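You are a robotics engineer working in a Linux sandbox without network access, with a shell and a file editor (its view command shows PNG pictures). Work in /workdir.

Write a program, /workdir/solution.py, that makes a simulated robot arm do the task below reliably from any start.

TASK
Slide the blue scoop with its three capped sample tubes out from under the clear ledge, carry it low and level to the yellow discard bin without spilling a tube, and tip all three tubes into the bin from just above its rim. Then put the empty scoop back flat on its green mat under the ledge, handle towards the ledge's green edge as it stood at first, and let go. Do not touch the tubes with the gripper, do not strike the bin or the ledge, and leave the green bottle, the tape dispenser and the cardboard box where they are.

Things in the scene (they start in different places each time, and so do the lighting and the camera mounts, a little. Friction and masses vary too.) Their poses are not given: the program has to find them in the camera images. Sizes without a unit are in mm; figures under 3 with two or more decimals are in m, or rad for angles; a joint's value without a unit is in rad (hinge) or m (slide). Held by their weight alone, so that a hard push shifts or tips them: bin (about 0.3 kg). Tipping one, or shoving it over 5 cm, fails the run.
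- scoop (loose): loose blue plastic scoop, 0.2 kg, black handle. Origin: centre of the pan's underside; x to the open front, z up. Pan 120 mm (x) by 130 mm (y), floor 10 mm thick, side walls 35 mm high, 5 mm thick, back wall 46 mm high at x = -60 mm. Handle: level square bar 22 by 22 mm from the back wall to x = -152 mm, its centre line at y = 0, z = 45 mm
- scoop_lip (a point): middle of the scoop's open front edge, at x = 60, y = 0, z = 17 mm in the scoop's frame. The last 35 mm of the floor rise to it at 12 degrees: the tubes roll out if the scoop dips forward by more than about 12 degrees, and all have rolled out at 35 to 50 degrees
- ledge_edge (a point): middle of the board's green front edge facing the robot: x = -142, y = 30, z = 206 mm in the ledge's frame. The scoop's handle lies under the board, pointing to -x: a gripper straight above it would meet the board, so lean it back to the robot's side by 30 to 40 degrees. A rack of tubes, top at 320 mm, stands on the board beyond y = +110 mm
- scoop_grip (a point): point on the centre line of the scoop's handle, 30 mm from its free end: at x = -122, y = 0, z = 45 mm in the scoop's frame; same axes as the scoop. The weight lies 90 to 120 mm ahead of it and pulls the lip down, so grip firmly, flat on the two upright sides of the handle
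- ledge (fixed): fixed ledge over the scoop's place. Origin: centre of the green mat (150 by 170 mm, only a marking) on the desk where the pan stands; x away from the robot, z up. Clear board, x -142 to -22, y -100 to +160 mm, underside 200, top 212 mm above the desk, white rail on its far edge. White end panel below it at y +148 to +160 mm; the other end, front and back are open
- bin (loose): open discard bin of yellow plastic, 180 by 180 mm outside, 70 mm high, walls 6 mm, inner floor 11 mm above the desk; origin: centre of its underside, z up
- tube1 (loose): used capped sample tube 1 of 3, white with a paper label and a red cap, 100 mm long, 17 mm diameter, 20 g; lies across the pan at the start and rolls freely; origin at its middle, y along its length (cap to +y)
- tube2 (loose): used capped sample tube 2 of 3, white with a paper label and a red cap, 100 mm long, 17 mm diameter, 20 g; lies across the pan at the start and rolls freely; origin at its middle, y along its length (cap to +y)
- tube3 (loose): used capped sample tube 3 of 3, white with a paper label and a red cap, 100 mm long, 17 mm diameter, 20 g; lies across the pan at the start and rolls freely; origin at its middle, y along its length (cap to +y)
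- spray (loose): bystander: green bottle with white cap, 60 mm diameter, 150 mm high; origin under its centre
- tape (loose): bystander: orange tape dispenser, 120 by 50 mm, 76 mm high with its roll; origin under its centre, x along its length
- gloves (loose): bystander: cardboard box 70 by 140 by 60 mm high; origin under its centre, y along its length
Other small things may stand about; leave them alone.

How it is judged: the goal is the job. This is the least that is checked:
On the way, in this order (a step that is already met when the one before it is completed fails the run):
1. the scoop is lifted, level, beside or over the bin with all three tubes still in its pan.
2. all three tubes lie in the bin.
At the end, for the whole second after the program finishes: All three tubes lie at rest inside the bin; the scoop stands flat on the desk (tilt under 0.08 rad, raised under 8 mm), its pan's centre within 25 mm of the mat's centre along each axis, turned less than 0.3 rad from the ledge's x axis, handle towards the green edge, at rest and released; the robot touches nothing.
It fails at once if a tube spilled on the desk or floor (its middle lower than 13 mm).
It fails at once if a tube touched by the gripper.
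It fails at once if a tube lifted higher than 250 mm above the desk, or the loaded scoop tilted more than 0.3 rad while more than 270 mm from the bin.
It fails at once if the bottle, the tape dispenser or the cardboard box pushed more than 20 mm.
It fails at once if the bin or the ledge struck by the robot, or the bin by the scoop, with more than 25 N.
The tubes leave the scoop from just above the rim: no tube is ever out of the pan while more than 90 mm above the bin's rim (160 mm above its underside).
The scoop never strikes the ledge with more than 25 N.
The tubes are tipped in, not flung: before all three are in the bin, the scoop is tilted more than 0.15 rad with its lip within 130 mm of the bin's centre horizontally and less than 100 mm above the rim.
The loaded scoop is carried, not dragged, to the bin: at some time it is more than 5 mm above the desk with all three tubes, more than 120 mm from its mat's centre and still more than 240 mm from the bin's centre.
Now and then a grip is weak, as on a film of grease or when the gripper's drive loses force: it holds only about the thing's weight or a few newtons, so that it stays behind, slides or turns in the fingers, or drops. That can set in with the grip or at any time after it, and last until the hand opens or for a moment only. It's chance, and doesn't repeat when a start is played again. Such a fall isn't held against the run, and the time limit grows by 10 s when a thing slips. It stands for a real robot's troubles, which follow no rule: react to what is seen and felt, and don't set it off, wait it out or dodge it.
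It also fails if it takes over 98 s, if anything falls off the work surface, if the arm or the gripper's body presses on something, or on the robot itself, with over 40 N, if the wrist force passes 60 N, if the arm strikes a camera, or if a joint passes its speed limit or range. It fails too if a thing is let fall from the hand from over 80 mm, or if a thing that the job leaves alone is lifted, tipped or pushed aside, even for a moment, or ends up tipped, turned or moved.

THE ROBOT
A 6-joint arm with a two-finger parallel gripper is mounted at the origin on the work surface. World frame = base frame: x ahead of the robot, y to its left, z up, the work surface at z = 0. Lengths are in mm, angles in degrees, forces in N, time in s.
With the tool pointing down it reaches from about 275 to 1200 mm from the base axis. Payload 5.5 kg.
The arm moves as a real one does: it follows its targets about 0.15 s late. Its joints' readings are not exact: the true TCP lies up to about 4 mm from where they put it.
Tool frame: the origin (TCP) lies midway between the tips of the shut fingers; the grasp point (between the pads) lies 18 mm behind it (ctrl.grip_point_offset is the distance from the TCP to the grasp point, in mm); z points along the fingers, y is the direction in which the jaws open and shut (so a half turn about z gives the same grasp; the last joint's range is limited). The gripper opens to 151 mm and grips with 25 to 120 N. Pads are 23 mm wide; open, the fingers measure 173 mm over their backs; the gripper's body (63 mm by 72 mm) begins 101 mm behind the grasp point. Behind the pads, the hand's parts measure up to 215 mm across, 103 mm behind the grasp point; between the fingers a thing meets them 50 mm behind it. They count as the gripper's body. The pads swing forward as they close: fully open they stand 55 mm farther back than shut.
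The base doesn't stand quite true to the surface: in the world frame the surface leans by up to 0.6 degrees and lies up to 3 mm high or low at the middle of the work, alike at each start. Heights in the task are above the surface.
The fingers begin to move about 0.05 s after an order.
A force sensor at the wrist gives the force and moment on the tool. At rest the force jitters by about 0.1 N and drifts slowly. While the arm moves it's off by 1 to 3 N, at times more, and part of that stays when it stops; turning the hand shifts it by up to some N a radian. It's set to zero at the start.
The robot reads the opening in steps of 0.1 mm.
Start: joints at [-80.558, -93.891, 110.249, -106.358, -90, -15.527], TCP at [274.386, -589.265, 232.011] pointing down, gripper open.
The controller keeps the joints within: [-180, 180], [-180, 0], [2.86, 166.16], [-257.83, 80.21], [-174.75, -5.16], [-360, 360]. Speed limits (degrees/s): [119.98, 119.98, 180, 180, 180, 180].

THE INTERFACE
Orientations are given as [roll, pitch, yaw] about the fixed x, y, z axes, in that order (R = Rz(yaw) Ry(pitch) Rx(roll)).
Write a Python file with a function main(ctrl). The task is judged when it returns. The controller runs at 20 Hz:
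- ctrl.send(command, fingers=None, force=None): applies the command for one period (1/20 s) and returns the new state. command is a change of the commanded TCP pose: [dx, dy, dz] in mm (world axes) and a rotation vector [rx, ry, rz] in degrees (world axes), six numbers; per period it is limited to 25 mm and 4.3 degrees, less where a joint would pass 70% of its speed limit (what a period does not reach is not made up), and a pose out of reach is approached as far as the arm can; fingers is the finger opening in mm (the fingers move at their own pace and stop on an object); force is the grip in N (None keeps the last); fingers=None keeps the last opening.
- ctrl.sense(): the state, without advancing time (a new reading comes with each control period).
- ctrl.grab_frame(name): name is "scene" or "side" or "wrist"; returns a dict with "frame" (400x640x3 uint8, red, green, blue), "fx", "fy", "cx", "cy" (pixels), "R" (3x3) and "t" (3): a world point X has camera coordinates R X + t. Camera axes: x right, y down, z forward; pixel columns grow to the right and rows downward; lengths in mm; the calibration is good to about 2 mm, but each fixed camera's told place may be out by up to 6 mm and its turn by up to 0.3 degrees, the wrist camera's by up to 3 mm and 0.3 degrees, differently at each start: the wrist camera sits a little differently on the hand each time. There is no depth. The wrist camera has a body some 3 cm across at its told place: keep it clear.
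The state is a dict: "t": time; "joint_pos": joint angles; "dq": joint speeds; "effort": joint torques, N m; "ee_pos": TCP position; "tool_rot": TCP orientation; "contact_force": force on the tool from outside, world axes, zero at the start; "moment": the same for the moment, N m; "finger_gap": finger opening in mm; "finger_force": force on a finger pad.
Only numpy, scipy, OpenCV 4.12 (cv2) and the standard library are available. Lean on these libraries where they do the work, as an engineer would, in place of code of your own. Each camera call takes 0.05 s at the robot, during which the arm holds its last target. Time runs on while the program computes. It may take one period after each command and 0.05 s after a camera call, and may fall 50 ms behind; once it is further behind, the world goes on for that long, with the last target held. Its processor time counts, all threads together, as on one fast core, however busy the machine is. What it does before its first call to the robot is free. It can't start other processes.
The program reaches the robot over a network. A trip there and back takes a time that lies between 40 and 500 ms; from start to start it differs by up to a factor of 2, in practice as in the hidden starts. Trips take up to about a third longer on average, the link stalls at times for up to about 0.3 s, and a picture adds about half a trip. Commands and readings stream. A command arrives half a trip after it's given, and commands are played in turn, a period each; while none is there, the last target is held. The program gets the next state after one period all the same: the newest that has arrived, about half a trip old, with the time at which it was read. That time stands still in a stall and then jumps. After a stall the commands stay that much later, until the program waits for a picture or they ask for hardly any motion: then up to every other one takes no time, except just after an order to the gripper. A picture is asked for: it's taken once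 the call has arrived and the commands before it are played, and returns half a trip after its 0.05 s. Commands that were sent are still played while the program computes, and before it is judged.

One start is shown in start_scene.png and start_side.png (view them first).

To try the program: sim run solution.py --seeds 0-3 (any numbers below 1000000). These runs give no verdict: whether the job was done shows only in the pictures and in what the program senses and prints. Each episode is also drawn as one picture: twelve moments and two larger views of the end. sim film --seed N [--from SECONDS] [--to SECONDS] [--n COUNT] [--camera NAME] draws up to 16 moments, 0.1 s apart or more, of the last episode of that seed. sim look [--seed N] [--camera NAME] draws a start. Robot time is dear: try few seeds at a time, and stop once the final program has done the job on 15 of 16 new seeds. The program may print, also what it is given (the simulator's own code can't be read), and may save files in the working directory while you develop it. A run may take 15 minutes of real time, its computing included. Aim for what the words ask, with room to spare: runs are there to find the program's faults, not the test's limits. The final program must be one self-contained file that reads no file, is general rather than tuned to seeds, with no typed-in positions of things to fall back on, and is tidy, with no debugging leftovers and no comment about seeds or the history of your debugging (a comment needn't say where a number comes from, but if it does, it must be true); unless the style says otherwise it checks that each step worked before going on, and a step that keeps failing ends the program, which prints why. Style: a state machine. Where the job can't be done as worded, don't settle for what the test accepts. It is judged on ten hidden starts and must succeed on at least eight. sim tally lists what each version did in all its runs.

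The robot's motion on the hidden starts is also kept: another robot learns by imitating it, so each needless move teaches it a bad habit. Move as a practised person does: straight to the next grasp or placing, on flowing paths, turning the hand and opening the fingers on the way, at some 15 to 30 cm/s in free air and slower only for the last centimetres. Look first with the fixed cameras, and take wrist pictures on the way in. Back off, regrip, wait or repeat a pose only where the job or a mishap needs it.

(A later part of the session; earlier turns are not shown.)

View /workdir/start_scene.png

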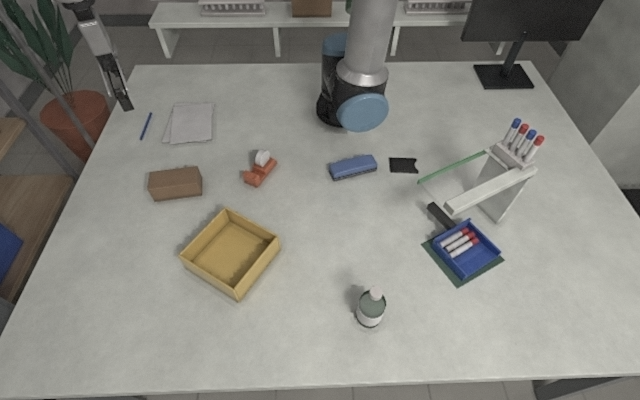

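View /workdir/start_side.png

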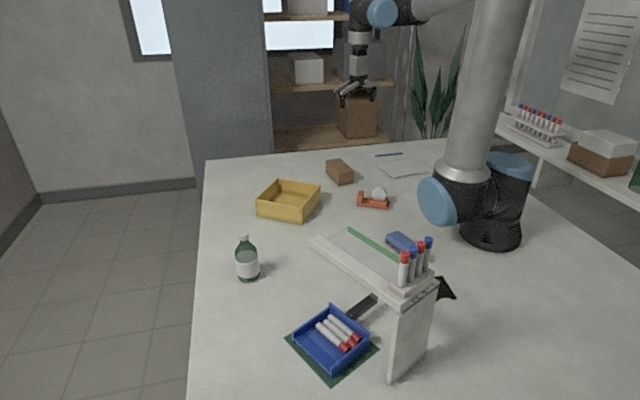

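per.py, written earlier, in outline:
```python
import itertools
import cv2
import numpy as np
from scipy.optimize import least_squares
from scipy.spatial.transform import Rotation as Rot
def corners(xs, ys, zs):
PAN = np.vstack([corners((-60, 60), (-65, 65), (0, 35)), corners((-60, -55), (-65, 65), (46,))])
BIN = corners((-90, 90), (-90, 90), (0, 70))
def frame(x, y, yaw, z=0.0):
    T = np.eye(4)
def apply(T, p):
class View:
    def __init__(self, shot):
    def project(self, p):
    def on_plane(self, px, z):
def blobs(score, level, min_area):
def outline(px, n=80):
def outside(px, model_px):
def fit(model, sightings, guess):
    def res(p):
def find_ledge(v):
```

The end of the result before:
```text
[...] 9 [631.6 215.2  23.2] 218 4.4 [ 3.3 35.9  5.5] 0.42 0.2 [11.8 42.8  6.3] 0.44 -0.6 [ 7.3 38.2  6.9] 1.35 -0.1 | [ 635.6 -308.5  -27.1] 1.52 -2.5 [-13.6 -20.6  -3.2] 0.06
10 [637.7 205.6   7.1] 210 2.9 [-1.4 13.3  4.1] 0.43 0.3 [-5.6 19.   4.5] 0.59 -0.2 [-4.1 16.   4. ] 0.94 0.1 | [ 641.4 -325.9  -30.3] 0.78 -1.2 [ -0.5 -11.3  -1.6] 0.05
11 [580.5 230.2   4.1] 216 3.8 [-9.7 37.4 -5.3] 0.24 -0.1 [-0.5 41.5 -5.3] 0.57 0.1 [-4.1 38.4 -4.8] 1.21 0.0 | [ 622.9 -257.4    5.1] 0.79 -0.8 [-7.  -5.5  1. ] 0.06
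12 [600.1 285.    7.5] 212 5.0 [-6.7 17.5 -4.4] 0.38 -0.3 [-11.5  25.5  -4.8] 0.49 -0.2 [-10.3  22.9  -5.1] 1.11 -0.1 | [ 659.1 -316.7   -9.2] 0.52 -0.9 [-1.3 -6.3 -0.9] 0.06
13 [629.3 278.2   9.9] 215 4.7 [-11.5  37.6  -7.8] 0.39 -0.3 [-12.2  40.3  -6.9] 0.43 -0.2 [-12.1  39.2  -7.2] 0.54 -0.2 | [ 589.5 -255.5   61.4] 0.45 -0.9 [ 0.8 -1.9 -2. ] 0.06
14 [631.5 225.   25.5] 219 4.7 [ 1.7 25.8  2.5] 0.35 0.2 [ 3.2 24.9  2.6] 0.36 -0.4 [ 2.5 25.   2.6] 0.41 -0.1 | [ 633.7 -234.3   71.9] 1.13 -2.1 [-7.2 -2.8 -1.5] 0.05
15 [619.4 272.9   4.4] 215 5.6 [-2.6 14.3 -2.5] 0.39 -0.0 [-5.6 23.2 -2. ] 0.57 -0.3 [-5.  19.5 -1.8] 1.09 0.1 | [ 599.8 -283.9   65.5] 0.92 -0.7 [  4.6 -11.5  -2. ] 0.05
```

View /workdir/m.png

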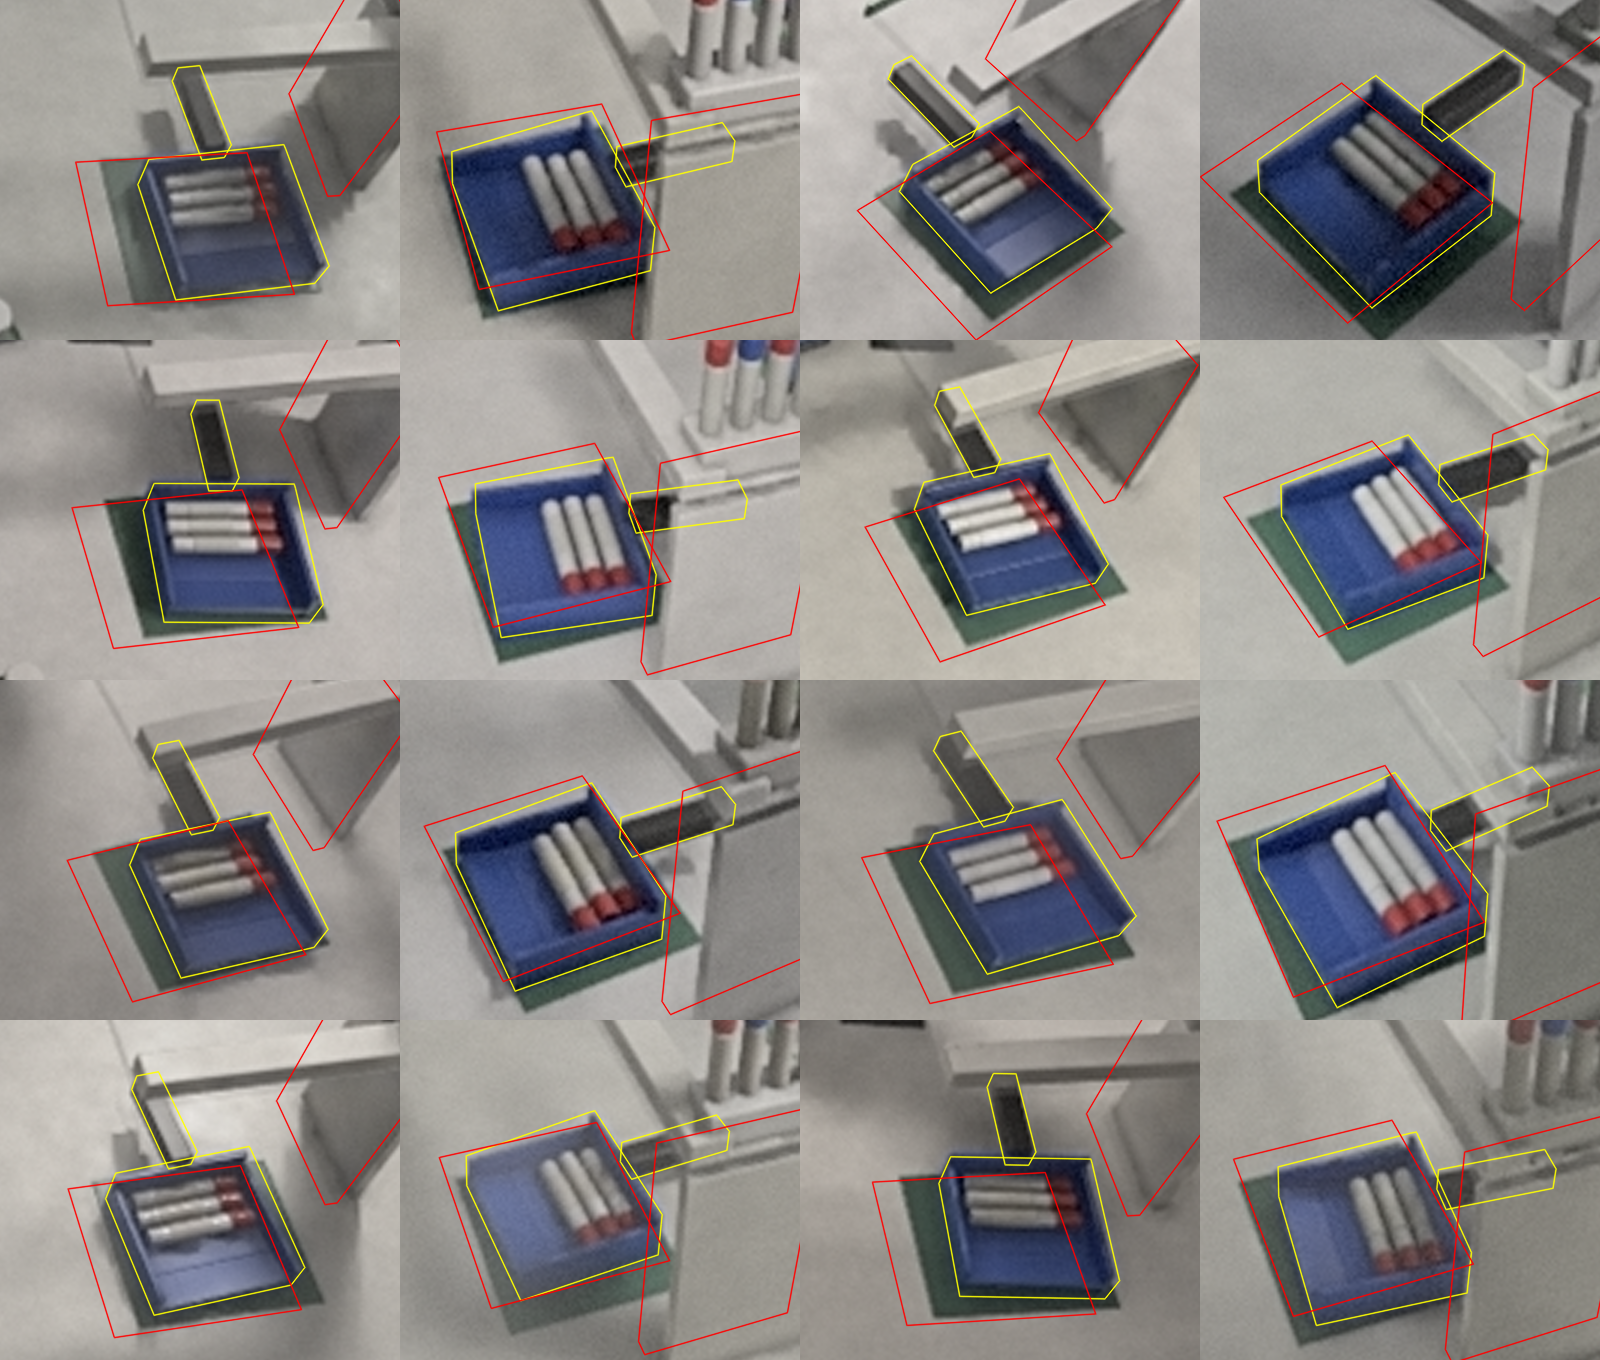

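```bash
cd /workdir; cat > t2.py <<'E'
import pickle,time
from per import *
np.set_printoptions(precision=1,suppress=True,linewidth=200)
ims=[]
for s in range(16):
    d=pickle.load(open(f'data/start{s}.pkl','rb'))
    V=[View(d['scene']),View(d['side'])]
    A=V[0]
    px=blobs(A.yellow,.06,500)[0]; c=A.on_plane(px.mean(0),35)
    row=[]
    X,Y=np.meshgrid(np.arange(200,1100,8.),np.arange(-800,800,8.))
    sc=[]
    for v in V:
        g=cv2.blur(v.green,(5,5)); t=0
        for z in (85,100,115):
            u=v.project(np.dstack([X,Y,X*0+z])).astype('f4'); t=t+cv2.remap(g,u,None,1)/3
        sc.append(t)
    S=np.minimum(*sc)+.25*np.maximum(*sc).clip(0,.02); i=np.unravel_index(S.argmax(),S.shape); b=np.array([X[i],Y[i]])
    S2=S.copy(); S2[np.hypot(X-b[0],Y-b[1])<80]=-1; j=np.unravel_index(S2.argmax(),S.shape)
    print(s,b,'%.3f %.3f %.3f | second %.3f %.3f'%(S[i],sc[0][i],sc[1][i],sc[0][j],sc[1][j]),X[j],Y[j])
    for v,n in zip(V,('scene','side')):
        o=outline(blob_at(v,v.yellow,.05,c))
        g=min([fit(BIN,[(v,o)],[c[0],c[1],y]) for y in (0,.52,1.05)],key=lambda r:r[1])
        im=cv2.resize(d[n]['frame'][...,::-1],None,fx=3,fy=3,interpolation=cv2.INTER_CUBIC)
        def dr(T,m,col):
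            p=((v.project(apply(T,m))+.5)*3-.5).astype('f4'); cv2.polylines(im,[(cv2.convexHull(p)*16).astype('i4')],True,col,1,cv2.LINE_AA,4)
        dr(frame(*g[0]),BIN,(255,0,0)); a=np.arange(0,6.3,.3); dr(frame(*b,0),np.vstack([np.c_[30*np.cos(a),30*np.sin(a),a*0+z] for z in(0,150)]),(0,0,255))
        for p in o: cv2.circle(im,tuple(((p+.5)*3).astype(int)),1,(0,0,255))
        u=(v.project(c)*3).astype(int)
        row.append(im[u[1]-150:u[1]+310,u[0]-160:u[0]+460] if n=='scene' else im[u[1]-110:u[1]+350,u[0]-240:u[0]+140])
    ims.append(np.hstack(row))
cv2.imwrite('m.png',np.vstack([np.hstack(ims[i:i+2]) for i in (3,8)]))
E
python3 t2.py
```

View /workdir/m.png

```text
0 [760.  24.] 0.017 0.012 0.035 | second 0.004 0.003 384.0 264.0
1 [784.   0.] 0.026 0.021 0.025 | second 0.014 0.006 392.0 288.0
2 [784.  40.] 0.021 0.016 0.024 | second 0.006 0.009 368.0 280.0
3 [792.  -8.] 0.015 0.010 0.020 | second 0.011 0.015 672.0 272.0
4 [784. -16.] 0.031 0.026 0.028 | second 0.007 0.005 720.0 304.0
5 [768.  40.] 0.016 0.011 0.022 | second 0.011 0.004 392.0 336.0
6 [760. -56.] 0.021 0.016 0.029 | second 0.013 0.005 368.0 280.0
7 [768.  16.] 0.019 0.014 0.028 | second 0.022 0.004 376.0 344.0
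8 [760. -40.] 0.022 0.017 0.022 | second 0.013 0.000 336.0 400.0
9 [776.  56.] 0.012 0.008 0.018 | second 0.016 0.002 384.0 240.0
10 [792.  -8.] 0.014 0.011 0.015 | second 0.008 0.003 400.0 256.0
11 [760. -24.] 0.029 0.025 0.024 | second 0.019 -0.000 584.0 152.0
12 [792.   8.] 0.032 0.027 0.032 | second 0.016 0.005 360.0 360.0
13 [784.  48.] 0.025 0.020 0.034 | second 0.014 0.006 392.0 344.0
14 [792. -16.] 0.019 0.014 0.023 | second 0.016 -0.000 384.0 240.0
15 [784. -32.] 0.020 0.017 0.016 | second 0.013 0.004 392.0 352.0
```

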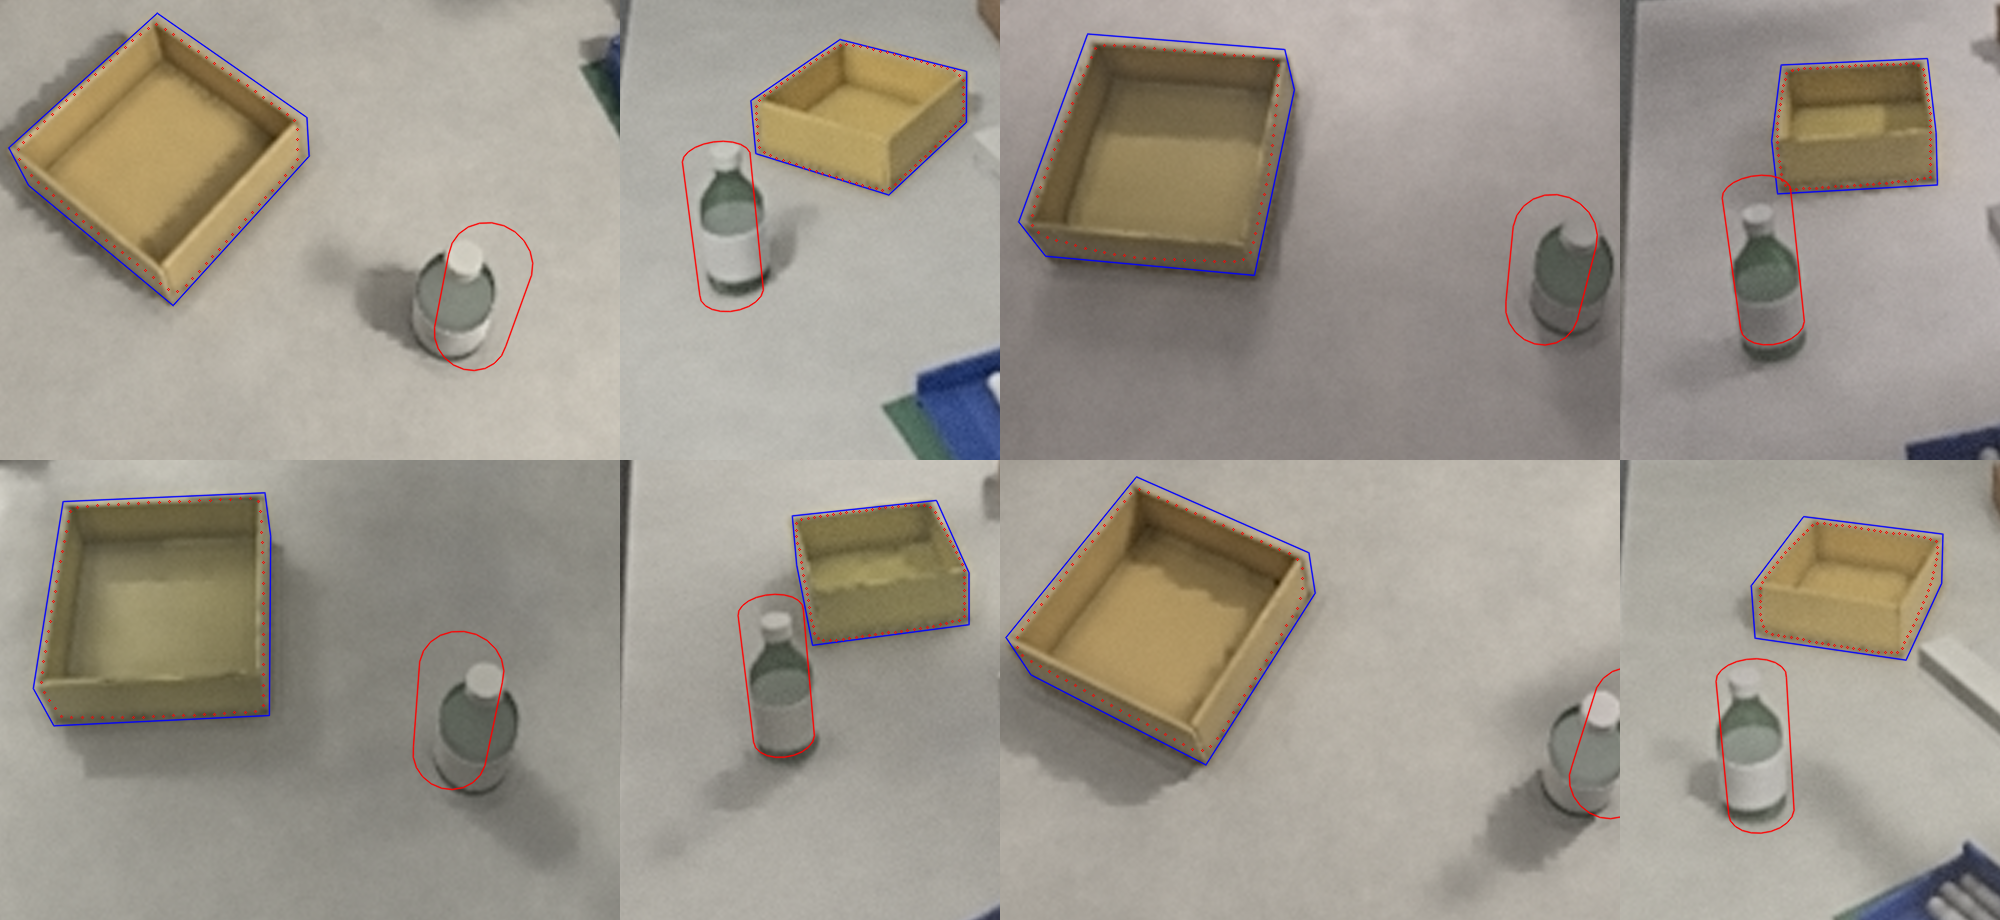

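```bash
cd /workdir; cat > solution.py <<'E'
"""Empty the scoop of sample tubes into the discard bin and put it back on its mat.

Units are mm, rad, N and s.  A hand pose is [x, y, z, heading, lean]: the grasp point, the
direction in which the held scoop points, and how far the hand leans back from upright.  The
wrist camera is on the trailing side of the hand, away from the ledge.  A spot is [x, y, yaw].
"""
import itertools

import cv2
import numpy as np
from scipy.interpolate import BSpline
from scipy.optimize import least_squares
from scipy.spatial.transform import Rotation

cv2.setNumThreads(1)
DT = 0.05
deg = np.radians


def corners(xs, ys, zs):
    return np.array(list(itertools.product(xs, ys, zs)), float)


# Shapes, each in its own frame.
PAN = np.vstack([corners((-60, 60), (-65, 65), (0, 35)), corners((-60, -55), (-65, 65), (46,))])
HANDLE = corners((-152, -60), (-11, 11), (34, 56))
GRIP = np.array([-122.0, 0, 45])
LIP_FOOT = np.array([60.0, 0, 0])
RIM = 70
BIN = corners((-90, 90), (-90, 90), (0, RIM))
LEDGE_BOXES = [((-142, -100, 200), (-22, 160, 212)),      # board
               ((-45, -100, 190), (-15, 160, 240)),       # rail
               ((-142, 148, 0), (-22, 160, 200)),         # end panel
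               ((-142, 110, 212), (-22, 160, 320))]       # rack
GREEN_EDGE_MIDDLE = np.array([-140.0, 5, 208])
GREEN_EDGE_LENGTH = 212

# The arm.
SHOULDER_Z, UPPER_ARM, FOREARM, WRIST_OFFSET, WRIST_LINK, WRIST_BACK = 181, 613, 572, 174, 120, 381
MIN_SPAN = 200            # shoulder to first wrist joint: keeps the elbow off its limit

# The job.
CARRY_HEIGHT = 20
OVER_RIM = 16
LIP_SHORT = 22            # the lip stops this far before the bin's centre
TIP_ANGLE = deg(50)
STANDOFF = 70
GRIP_FORCE = 110
OPENING = 60
MARGIN = 28


class StepFailed(Exception):
    pass


def wrap(angle):
    return (angle + np.pi) % (2 * np.pi) - np.pi


def smoothstep(u):
    u = np.clip(u, 0, 1)
    return u * u * (3 - 2 * u)


def place(spot, points):
    """Points of a thing standing at `spot`, in the world."""
    c, s = np.cos(spot[2]), np.sin(spot[2])
    return np.asarray(points, float) @ np.array([[c, s, 0], [-s, c, 0], [0, 0, 1]]) + (spot[0], spot[1], 0)


def local(spot, points):
    """World points in the frame of a thing standing at `spot`."""
    c, s = np.cos(spot[2]), np.sin(spot[2])
    return (np.asarray(points, float) - (spot[0], spot[1], 0)) @ np.array([[c, -s, 0], [s, c, 0], [0, 0, 1]])


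def axes(heading, pitch):
    """Rows x, y, z of a frame turned to `heading`, with its nose down by `pitch`."""
    ch, sh, cp, sp = np.cos(heading), np.sin(heading), np.cos(pitch), np.sin(pitch)
    rows = [ch * cp, sh * cp, -sp, -sh, ch, 0 * ch, ch * sp, sh * sp, cp]
    return np.stack(rows, -1).reshape(np.shape(heading) + (3, 3))


def tool_axes(pose):
    """Rows x, y, z of the tool frame."""
    return axes(pose[..., 3], np.pi - pose[..., 4])


def held(pose, lean, points):
    """Points of the scoop in the world, when it lies level in a hand leaning by `lean`."""
    return pose[..., None, :3] + (points - GRIP) @ axes(pose[..., 3], lean - pose[..., 4])


def grasp_pose(spot, lean, height=0.0):
    return np.r_[place(spot, GRIP + (0, 0, height)), spot[2], lean]


def backed_off(pose, distance):
    return pose - np.r_[distance * tool_axes(pose)[2], 0, 0]


# ---------------------------------------------------------------- seeing

class View:
    """A calibrated picture, with white-balanced colour scores."""

    def __init__(self, shot):
        self.R, self.t = np.array(shot["R"]), np.array(shot["t"])
        self.focal = np.array([shot["fx"], shot["fy"]])
        self.centre = np.array([shot["cx"], shot["cy"]])
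        self.eye = -self.R.T @ self.t
        rgb = cv2.GaussianBlur(shot["frame"].astype(np.float32), (0, 0), 0.7)
        sample = rgb[::6, ::6].reshape(-1, 3)
        light = sample.mean(1)
        desk = sample[(np.ptp(sample, axis=1) < 0.25 * light) & (light >= np.median(light))]
        r, g, b = cv2.split(rgb * (160 / np.median(desk, axis=0)))
        total = r + g + b + 30
        self.grey = total / 3 - 10
        self.red = (r - np.maximum(g, b)) / total
        self.green = (g - np.maximum(r, b)) / total
        self.blue = (b - np.maximum(r, g)) / total
        self.yellow = (np.minimum(r, g) - b - np.maximum(r - g, 0) / 2) / total

    def project(self, points):
        seen = np.asarray(points, float) @ self.R.T + self.t
        return seen[..., :2] / seen[..., 2:] * self.focal + self.centre

    def on_plane(self, pixels, z):
        ray = (np.asarray(pixels, float) - self.centre) / self.focal
        ray = np.concatenate([ray, np.ones_like(ray[..., :1])], -1) @ self.R
        return self.eye + ray * (z - self.eye[2]) / ray[..., 2:]


def blobs(score, level, min_area, trim=0.0):
    """Pixels of each patch above `level`, largest first, less those under `trim` of its median."""
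    _, labels, stats, _ = cv2.connectedComponentsWithStats((score > level).astype(np.uint8))
    found = []
    for i in np.argsort(-stats[:, 4]):
        x, y, w, h, area = stats[i]
        if i and area >= min_area:
            pixels = np.argwhere(labels[y:y + h, x:x + w] == i)[:, ::-1] + (x, y)
            values = score[pixels[:, 1], pixels[:, 0]]
            found.append(pixels[values > trim * np.median(values)])
    return found


def nearest(patches, pixel):
    return min(patches, key=lambda patch: np.linalg.norm(patch.mean(0) - pixel), default=None)


def outline(pixels, count=80):
    """Evenly spaced points on the convex hull of a patch."""
    hull = cv2.convexHull(pixels.astype(np.float32))[:, 0]
    hull = np.vstack([hull, hull[:1]])
    along = np.r_[0, np.cumsum(np.linalg.norm(np.diff(hull, axis=0), axis=1))]
    at = np.linspace(0, along[-1], count, endpoint=False)
    return np.c_[np.interp(at, along, hull[:, 0]), np.interp(at, along, hull[:, 1])]


def outside(pixels, vertices):
    """Signed distance of pixels from the convex hull of `vertices`."""
    hull = vertices[cv2.convexHull(vertices.astype(np.float32), returnPoints=False)[:, 0]]
    edge = np.roll(hull, -1, 0) - hull
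    normal = np.c_[edge[:, 1], -edge[:, 0]] / np.linalg.norm(edge, axis=1, keepdims=True)
    return (pixels @ normal.T - (hull * normal).sum(1)).max(1)


def fit_silhouette(view, patch, shape, guess):
    """Spot at which `shape` has the outline of the patch, and the mean misfit in pixels."""
    seen, scale = outline(patch), np.array([1, 1, 100])

    def misfit(p):
        return np.r_[outside(seen, view.project(place(p[:3] / scale, shape))) - p[3], p[3]]

    fit = least_squares(misfit, np.r_[guess * scale, 0], loss="soft_l1", f_scale=0.7, ftol=1e-3, max_nfev=25)
    return fit.x[:3] / scale, np.abs(fit.fun).mean()


def find_on_desk(views, colour, shape, guess, turns=(0.0,)):
    """Spot of the coloured thing near `guess`: the views' fits, weighted by their quality."""
    spots, weights = [], []
    for view in views:
        patches = blobs(getattr(view, colour), 0.025, 200, trim=0.25)
        patch = nearest(patches, view.project(place(guess, shape.mean(0))))
        if patch is None:
            continue
        middle = view.on_plane(outline(patch).mean(0), shape[:, 2].mean())
        spot, misfit = min((fit_silhouette(view, patch, shape, np.r_[middle[:2], guess[2] + turn])
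                            for turn in ((0.0,) if spots else turns)), key=lambda fit: fit[1])
        if misfit < 2 and np.linalg.norm(spot[:2] - guess[:2]) < 120:
            spots.append(spot)
            weights.append((misfit + 0.3) ** -2 * np.linalg.norm(view.eye - middle) ** -2)
            guess = spot
    return np.average(spots, 0, weights) if spots else None


def find_ledge(view):
    """Spot of the mat, from the long thin green edge of the board."""
    found = []
    for patch in blobs(view.green, 0.012, 60, trim=0.4):
        points = view.on_plane(patch, GREEN_EDGE_MIDDLE[2])[:, :2]
        middle = points.mean(0)
        ahead = np.linalg.eigh(np.cov(points.T))[1][:, 0]
        ahead *= np.sign(ahead @ middle)
        along = (points - middle) @ (-ahead[1], ahead[0])
        error = abs(np.ptp(along) - GREEN_EDGE_LENGTH) + 10 * max(0, ((points - middle) @ ahead).std() - 7)
        edge = np.r_[middle, np.arctan2(ahead[1], ahead[0])]
        mat = place(edge, (0, (along.min() + along.max()) / 2, 0) - GREEN_EDGE_MIDDLE)
        if error < 50 and mat[0] > 0 and np.hypot(*mat[:2]) < 1200:
            found.append((error, np.r_[mat[:2], edge[2]]))
    return min(found, key=lambda item: item[0])[1] if found else None


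def find_bin(views):
    patches = blobs(views[0].yellow, 0.05, 800)
    if not patches:
        return None
    guess = np.r_[views[0].on_plane(patches[0].mean(0), RIM / 2)[:2], 0]
    return find_on_desk(views, "yellow", BIN, guess, turns=deg([0, 30, 60]))


def find_bottle(views, ledge):
    """Spot, away from the ledge, where both views show green at the height of the bottle's shoulder."""
    x, y = np.meshgrid(np.arange(150, 1200, 6.0), np.arange(-900, 900, 6.0))
    points = np.dstack([x, y, np.full_like(x, 95)])
    green = [cv2.remap(cv2.GaussianBlur(view.green, (0, 0), 4), view.project(points).astype(np.float32),
                       None, cv2.INTER_LINEAR).clip(0) for view in views]
    score = np.sqrt(green[0] * green[1])
    near = local(ledge, points)
    score[(near[..., 0] > -340) & (near[..., 0] < 130) & (np.abs(near[..., 1] - 30) < 160)] = 0
    best = np.unravel_index(score.argmax(), score.shape)
    return np.array([x[best], y[best], 0]) if score[best] > 0.003 else None


# ---------------------------------------------------------------- planning

def hand_spheres(gap):
    """Spheres (x, y, z, radius) that cover the hand and wrist, from the grasp point in tool axes."""
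    knuckle = 45 + gap / 4
    sides = [(0, gap / 2 + 3, 5, 14), (0, gap / 2 + 8, -25, 16), (0, (gap / 2 + knuckle) / 2 + 5, -60, 24),
             (0, knuckle, -103, 28)]
    middle = [(0, 0, -z, 38) for z in (120, 140, 160, 180, 205)] + [(0, 0, -z, 50) for z in (250, 300, 360)]
    camera = [(100, -12, -206, 26), (60, -6, -215, 22)]
    return np.array(sides + [(x, -y, z, r) for x, y, z, r in sides] + middle + camera)


SCOOP_RIM = np.vstack([corners((60,), np.linspace(-65, 65, 7), (0,)),
                       corners((30, 0, -30, -60), (-65, 65), (0,)), [(-152, 0, 34)]])


def box_distance(points, low, high):
    beyond = np.maximum(low - points, points - high)
    return np.sqrt((np.maximum(beyond, 0) ** 2).sum(-1)) + np.minimum(beyond.max(-1), 0)


def arm_shape(pose):
    """Span from shoulder to first wrist joint, and the angles of base, upper arm and forearm."""
    tool = tool_axes(pose)[..., 2, :]
    wrist = pose[..., :3] - WRIST_BACK * tool
    radius = np.hypot(wrist[..., 0], wrist[..., 1])
    out = np.sqrt(np.maximum(radius ** 2 - WRIST_OFFSET ** 2, 1))
    base = np.arctan2(wrist[..., 1], wrist[..., 0]) - np.arctan2(WRIST_OFFSET, out)
    tilt = np.arctan2(tool[..., 0] * np.cos(base) + tool[..., 1] * np.sin(base), -tool[..., 2])
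    out = out - WRIST_LINK * np.cos(tilt)
    up = wrist[..., 2] - WRIST_LINK * np.sin(tilt) - SHOULDER_Z
    span, rise = np.hypot(out, up), np.arctan2(up, out)
    skew = (UPPER_ARM ** 2 - FOREARM ** 2) / span
    upper = rise + np.arccos(np.clip((span + skew) / (2 * UPPER_ARM), -1, 1))
    fore = rise - np.arccos(np.clip((span - skew) / (2 * FOREARM), -1, 1))
    return np.minimum(span, radius - 90), np.stack([base, upper, fore], -1)


class Planner:
    """Smooth paths that keep hand and scoop clear of things, and the arm clear of itself."""

    SCALE = np.array([1, 1, 1, 250, 250.0])
    KNOTS = np.r_[0, 0, 0, np.linspace(0, 1, 5), 1, 1, 1]

    def __init__(self, ledge, bin_spot, bottle):
        self.ledge, self.bin, self.bottle = ledge, bin_spot, bottle

    def clearance(self, points, with_bin=True):
        """Distance of each point from the nearest thing."""
        at_ledge = local(self.ledge, points)
        gaps = [box_distance(at_ledge, *box) for box in LEDGE_BOXES]
        if self.bottle is not None:
            gaps.append(box_distance(points - self.bottle, (0, 0, 0), (0, 0, 120)) - 45)
        if with_bin:
            gaps.append(box_distance(local(self.bin, points), BIN[0], BIN[-1]))
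        return np.min(gaps, 0)

    def room(self, poses, gap, lean=None):
        """Clearance of every part at each pose; with `lean`, the scoop is in the hand."""
        spheres = hand_spheres(gap)
        centres = poses[..., None, :3] + spheres[:, :3] @ tool_axes(poses)
        parts = [self.clearance(centres) - spheres[:, 3], (arm_shape(poses)[0][..., None] - MIN_SPAN) / 2 + MARGIN]
        if lean is not None:
            parts.append(self.clearance(held(poses, lean, SCOOP_RIM), with_bin=False))
        return np.concatenate(parts, -1)

    def best_lean(self, spot):
        """The lean that leaves most room for taking the scoop at `spot` and putting it on the mat."""
        leans = deg(np.arange(31, 40))
        room = [min(self.room(grasp_pose(s, lean, 10), 22).min() for s in (spot, self.ledge)) for lean in leans]
        return leans[np.argmax(np.minimum(room, MARGIN + 5) - np.abs(leans - deg(35)))]

    def solve(self, build, guess, cost):
        """Least-squares path; `build` and `cost` take a batch of parameter vectors."""
        basis = BSpline.design_matrix(np.linspace(0, 1, 32), self.KNOTS, 3).toarray()

        def residuals(batch):
            control = build(batch)
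            poses = basis @ control
            step = np.diff(poses * self.SCALE, axis=1)
            terms = [0.5 * step, 4 * np.diff(step, axis=1), *cost(poses, control)]
            return np.concatenate([term.reshape(len(batch), -1) for term in terms], 1)

        def jacobian(x):
            values = residuals(x + np.vstack([np.zeros_like(x), 0.1 * np.eye(len(x))]))
            return (values[1:] - values[0]).T / 0.1

        fit = least_squares(lambda x: residuals(x[None])[0], guess, jacobian, x_scale=30, ftol=3e-3, max_nfev=20)
        return BSpline(self.KNOTS, build(fit.x[None])[0], 3)(np.linspace(0, 1, 160))

    def checked(self, path, gap, lean=None):
        if self.room(path, gap, lean).min() < 6:
            raise StepFailed("no clear path")
        return path

    def reach(self, start, goal, gap):
        """Path of the empty hand to `goal`, arriving along the fingers."""
        entry = backed_off(goal, 15)

        def build(batch):
            free = batch.reshape(len(batch), 4, 5) / self.SCALE
            ends = np.broadcast_to([start, entry, goal], (len(batch), 3, 5))
            return np.concatenate([ends[:, :1], free, ends[:, 1:]], 1)

        def cost(poses, _):
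            cruise = min(start[2], goal[2])
            return 3 * np.minimum(self.room(poses, gap) - MARGIN - 10, 0), np.minimum(poses[..., 2] - cruise, 0)

        guess = start + np.array([[0.1], [0.3], [0.55], [0.8]]) * (entry - start)
        radius = np.linalg.norm(guess[:, :2], axis=1, keepdims=True)
        guess[:, :2] *= np.maximum(1, min(np.hypot(*start[:2]), np.hypot(*goal[:2])) / radius)
        return self.checked(self.solve(build, (guess * self.SCALE).ravel(), cost), gap)

    def over_bin(self, heading, lean):
        """Hand poses (x, y, z, heading, lean) that hold the scoop level with its lip over the bin."""
        back = LIP_SHORT + LIP_FOOT[0] - GRIP[0]
        return np.stack([self.bin[0] - back * np.cos(heading), self.bin[1] - back * np.sin(heading),
                         0 * heading + GRIP[2] + RIM + OVER_RIM, heading, 0 * heading + lean], -1)

    def with_height(self, poses, lean):
        """The same poses, low over the desk and rising just before the bin."""
        distance = box_distance(local(self.bin, held(poses, lean, SCOOP_RIM))[..., :2], BIN[0, :2], BIN[-1, :2])
        rise = np.maximum.accumulate(smoothstep((85 - distance.min(-1)) / 75), -1)
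        poses = poses.copy()
        poses[..., 2] = GRIP[2] + CARRY_HEIGHT + rise * (RIM + OVER_RIM - CARRY_HEIGHT)
        return poses

    def carry(self, start, heading=None):
        """Path of the held scoop from rest on the desk to over the bin, arriving at `heading` if given."""
        lean = start[4]
        to_bin = self.bin[:2] - start[:2]
        bearing = start[3] + wrap(np.arctan2(to_bin[1], to_bin[0]) - start[3])
        flat = [0, 1, 3]

        def build(batch):
            control = np.tile(start, (len(batch), 7, 1))
            control[:, 1:6, flat] = batch[:, :15].reshape(-1, 5, 3) / self.SCALE[flat]
            control[:, 6] = self.over_bin(batch[:, 15] / 250 if heading is None else np.full(len(batch), heading), lean)
            return control

        def cost(poses, _):
            return [3 * np.minimum(self.room(self.with_height(poses, lean), 22, lean) - MARGIN, 0)]

        end = self.over_bin(np.float64(0.25 * start[3] + 0.75 * bearing if heading is None else heading), lean)
        guess = (start + np.array([[0.08], [0.25], [0.5], [0.75], [0.92]]) * (end - start)) * self.SCALE
        guess = np.r_[guess[:, flat].ravel(), [end[3] * 250] if heading is None else []]
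        path = self.with_height(self.solve(build, guess, cost), lean)
        travelled = np.r_[0, np.cumsum(np.linalg.norm(np.diff(path * self.SCALE, axis=0)[:, flat], axis=1))]
        lifted = 1 - (1 - np.minimum(travelled / 45, 1)) ** 3
        path[:, 2] = start[2] + 4 + (path[:, 2] - start[2] - 4) * lifted
        return self.checked(np.vstack([start, path]), 22, lean)


def tipping(level, angle):
    """Path that tips the scoop forward about the foot of its lip."""
    pitch = np.linspace(0, angle, 40)
    pivot = held(level, level[4], LIP_FOOT[None])[0]
    grip = pivot + (GRIP - LIP_FOOT) @ axes(np.full_like(pitch, level[3]), pitch)
    return np.c_[grip, np.full_like(pitch, level[3]), level[4] - pitch]


def timed(path, speed, turn_rate=deg(60), ramp=0.5, slow_end=0.0):
    """Poses along a path, one a period, easing in and out; the last `slow_end` mm go slowly."""
    step = np.diff(path, axis=0)
    length = np.linalg.norm(step[:, :3], axis=1)
    left = length[::-1].cumsum()[::-1]
    if slow_end:
        speed = np.minimum(speed, 40 + (speed - 40) * (left / (3 * slow_end)) ** 1.0)
    joints = np.abs(np.diff(arm_shape(path)[1], axis=0)).max(1)
    need = np.max([length / speed, np.linalg.norm(step[:, 3:], axis=1) / turn_rate, joints / deg(60)], 0)
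    clock = np.r_[0, np.cumsum(need + 1e-9)]
    periods = int(np.ceil(clock[-1] / DT))
    progress = np.cumsum(np.convolve(np.ones(periods), np.hanning(round(ramp / DT) + 2)[1:-1]))
    at = progress / progress[-1] * clock[-1]
    return np.stack([np.interp(at, clock, column) for column in path.T], 1)
E
cat > t3.py <<'E'
import pickle,time,sys
from solution import *
np.set_printoptions(precision=1,suppress=True,linewidth=200)
ims=[]
for s in range(16):
    d=pickle.load(open(f'data/start{s}.pkl','rb')); t=time.process_time()
    V=[View(d['scene']),View(d['side'])]
    L=find_ledge(V[0]); S=find_on_desk(V,'blue',PAN,L); B=find_bin(V); b=find_bottle(V,L); t1=time.process_time()
    P=Planner(L,B,b); P.checked=lambda p,*a:p
    lean=P.best_lean(S); g=grasp_pose(S,lean); so=backed_off(g,STANDOFF)
    q0=np.array([274.4,-589.3,250,deg(115),0])
    r=P.reach(q0,so,110); t2=time.process_time(); c=P.carry(g); t3=time.process_time(); c2=P.carry(grasp_pose(L,lean),c[-1,3])
    def inf(p,gap,l=None):
        ro=P.room(p,gap,l); n=len(hand_spheres(1)); return '%.0f/%.0f/%.0f T%.1f'%(ro[:,:n].min(),arm_shape(p)[0].min(),ro[:,n+1:].min() if l else 0,len(timed(p,250))*DT)
    print(s,L*[1,1,57.3],local(L,[*S[:2],0])[:2],'%.1f'%np.degrees(S[2]-L[2]),B[:2],b[:2],'lean %.0f'%np.degrees(lean),'|',inf(r,110),'|',inf(c,22,lean),'h%.0f'%np.degrees(c[-1,3]),'|',inf(c2,22,lean),'| %.2f %.2f %.2f'%(t1-t,t2-t1,t3-t2))
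    im=np.full((500,560,3),255,'u1'); uv=lambda p:(np.stack([(480-p[...,1])/2,(900-p[...,0])/2],-1)).astype('i4')
    def dr(p,col): cv2.polylines(im,[cv2.convexHull(uv(p))],True,col,1,cv2.LINE_AA)
    dr(place(B,BIN),(0,180,180)); dr(place(L,corners((-142,-22),(-100,160),(0,))),(0,150,0)); cv2.circle(im,tuple(uv(b)),15,(0,150,0)); cv2.circle(im,tuple(uv(np.zeros(3))),48,0)
    for q in timed(c,250)[::6]: dr(held(q,lean,PAN),(255,100,0)); dr(held(q,lean,HANDLE),(0,0,0))
    for p,col in((r,(0,0,255)),(c,(255,0,255))):
        cv2.polylines(im,[uv(p)],False,col,2); cv2.polylines(im,[uv(p[:,:3]-381*tool_axes(p)[:,2])],False,col,1)
    for q in r[::16]: cv2.putText(im,'%.0f'%q[2],tuple(uv(q)),0,.4,0)
    ims.append(im)
cv2.imwrite('m.png',np.vstack([np.hstack([ims[i] for i in j]) for j in ((0,1,3),(6,11,14))]))
E
OMP_NUM_THREADS=1 python3 t3.py
```

View /workdir/m.png

```text
0 [601.3 235.    2.7] [10.6 13.6] 3.3 [ 620.1 -310.5] [762.   6.] lean 39 | 37/199/0 T4.0 | 26/198/28 T2.2 h-48 | 26/198/28 T2.2 | 0.05 0.04 0.06
1 [605.6 314.4  27.8] [-5.3 -0.4] -1.8 [ 617.5 -321.2] [768. -18.] lean 37 | 44/193/0 T4.0 | 37/200/27 T2.4 h-50 | 33/200/27 T2.4 | 0.05 0.03 0.05
2 [589.3 234.1   6.4] [ 3.4 15.8] -7.0 [ 641.4 -293.6] [780.  30.] lean 36 | 35/218/0 T4.0 | 25/197/53 T2.3 h-41 | 25/193/53 T2.2 | 0.05 0.04 0.07
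3 [580.6 223.7  17.9] [-10.9   4.2] -4.5 [ 634.3 -269.4] [786. -36.] lean 32 | 37/169/0 T3.9 | 27/184/74 T2.1 h-42 | 24/189/83 T2.1 | 0.05 0.04 0.07
4 [621.6 264.7   5.5] [ 5.3 -4.4] -4.7 [ 655.5 -321.9] [786.   0.] lean 39 | 42/218/0 T4.2 | 28/215/33 T2.4 h-49 | 32/201/36 T2.4 | 0.05 0.04 0.05
5 [619.1 296.9  10.6] [-8.2 -3.2] -6.9 [ 623.5 -268.3] [774.  24.] lean 37 | 39/219/0 T4.2 | 37/201/52 T2.2 h-46 | 32/199/44 T2.2 | 0.05 0.03 0.03
6 [605.4 240.2  12.6] [10.1  8.4] -2.3 [ 600.6 -249.5] [762. -48.] lean 37 | 37/199/0 T4.0 | 28/199/72 T2.0 h-48 | 27/186/73 T2.0 | 0.05 0.03 0.06
7 [606.5 311.4   8.8] [-2.2  9.9] 4.3 [ 642.3 -274.6] [768.  -6.] lean 37 | 41/218/0 T4.2 | 31/200/32 T2.4 h-46 | 30/202/36 T2.4 | 0.05 0.05 0.04
8 [602.6 312.3  22.6] [-2.   2.3] -1.3 [ 633.6 -280.4] [762. -36.] lean 37 | 40/198/0 T4.0 | 34/200/27 T2.2 h-46 | 32/200/27 T2.2 | 0.05 0.02 0.03
9 [619.9 237.4  23.2] [ 9.6 14.5] 5.8 [ 639.5 -303.4] [786.  48.] lean 37 | 37/195/0 T3.7 | 26/198/27 T2.1 h-46 | 29/190/27 T2.1 | 0.05 0.02 0.06
10 [632.6 230.2   7.1] [-1.2 -9.3] 4.7 [ 642.5 -323.3] [792. -18.] lean 37 | 37/194/0 T3.8 | 30/201/36 T2.1 h-53 | 30/210/39 T2.1 | 0.05 0.03 0.02
11 [576.8 254.4   4.2] [-4.6 14.7] -5.5 [ 624.1 -256.4] [768. -18.] lean 36 | 37/218/0 T4.2 | 25/194/63 T2.2 h-40 | 24/195/61 T2.1 | 0.04 0.05 0.08
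12 [594.9 309.6   7.5] [-7.8 -3.7] -4.9 [ 659.6 -314.3] [792.  12.] lean 37 | 49/219/0 T4.2 | 28/221/52 T2.5 h-50 | 28/210/51 T2.5 | 0.05 0.03 0.03
13 [623.  302.5   9.8] [-10.3  14.3] -7.0 [ 589.9 -254.9] [786.  30.] lean 37 | 46/219/0 T4.2 | 39/205/62 T2.3 h-48 | 32/199/71 T2.2 | 0.05 0.07 0.03
14 [619.  246.8  25.5] [4.2 0.3] 2.9 [ 634.7 -233. ] [792. -12.] lean 36 | 37/199/0 T3.7 | 29/199/47 T1.9 h-40 | 30/200/47 T1.9 | 0.05 0.02 0.03
15 [615.4 298.    4.5] [-1.8 -7.5] -2.4 [ 599.9 -282.3] [786. -24.] lean 37 | 46/219/0 T4.2 | 32/199/77 T2.3 h-48 | 30/200/75 T2.3 | 0.05 0.04 0.03
```

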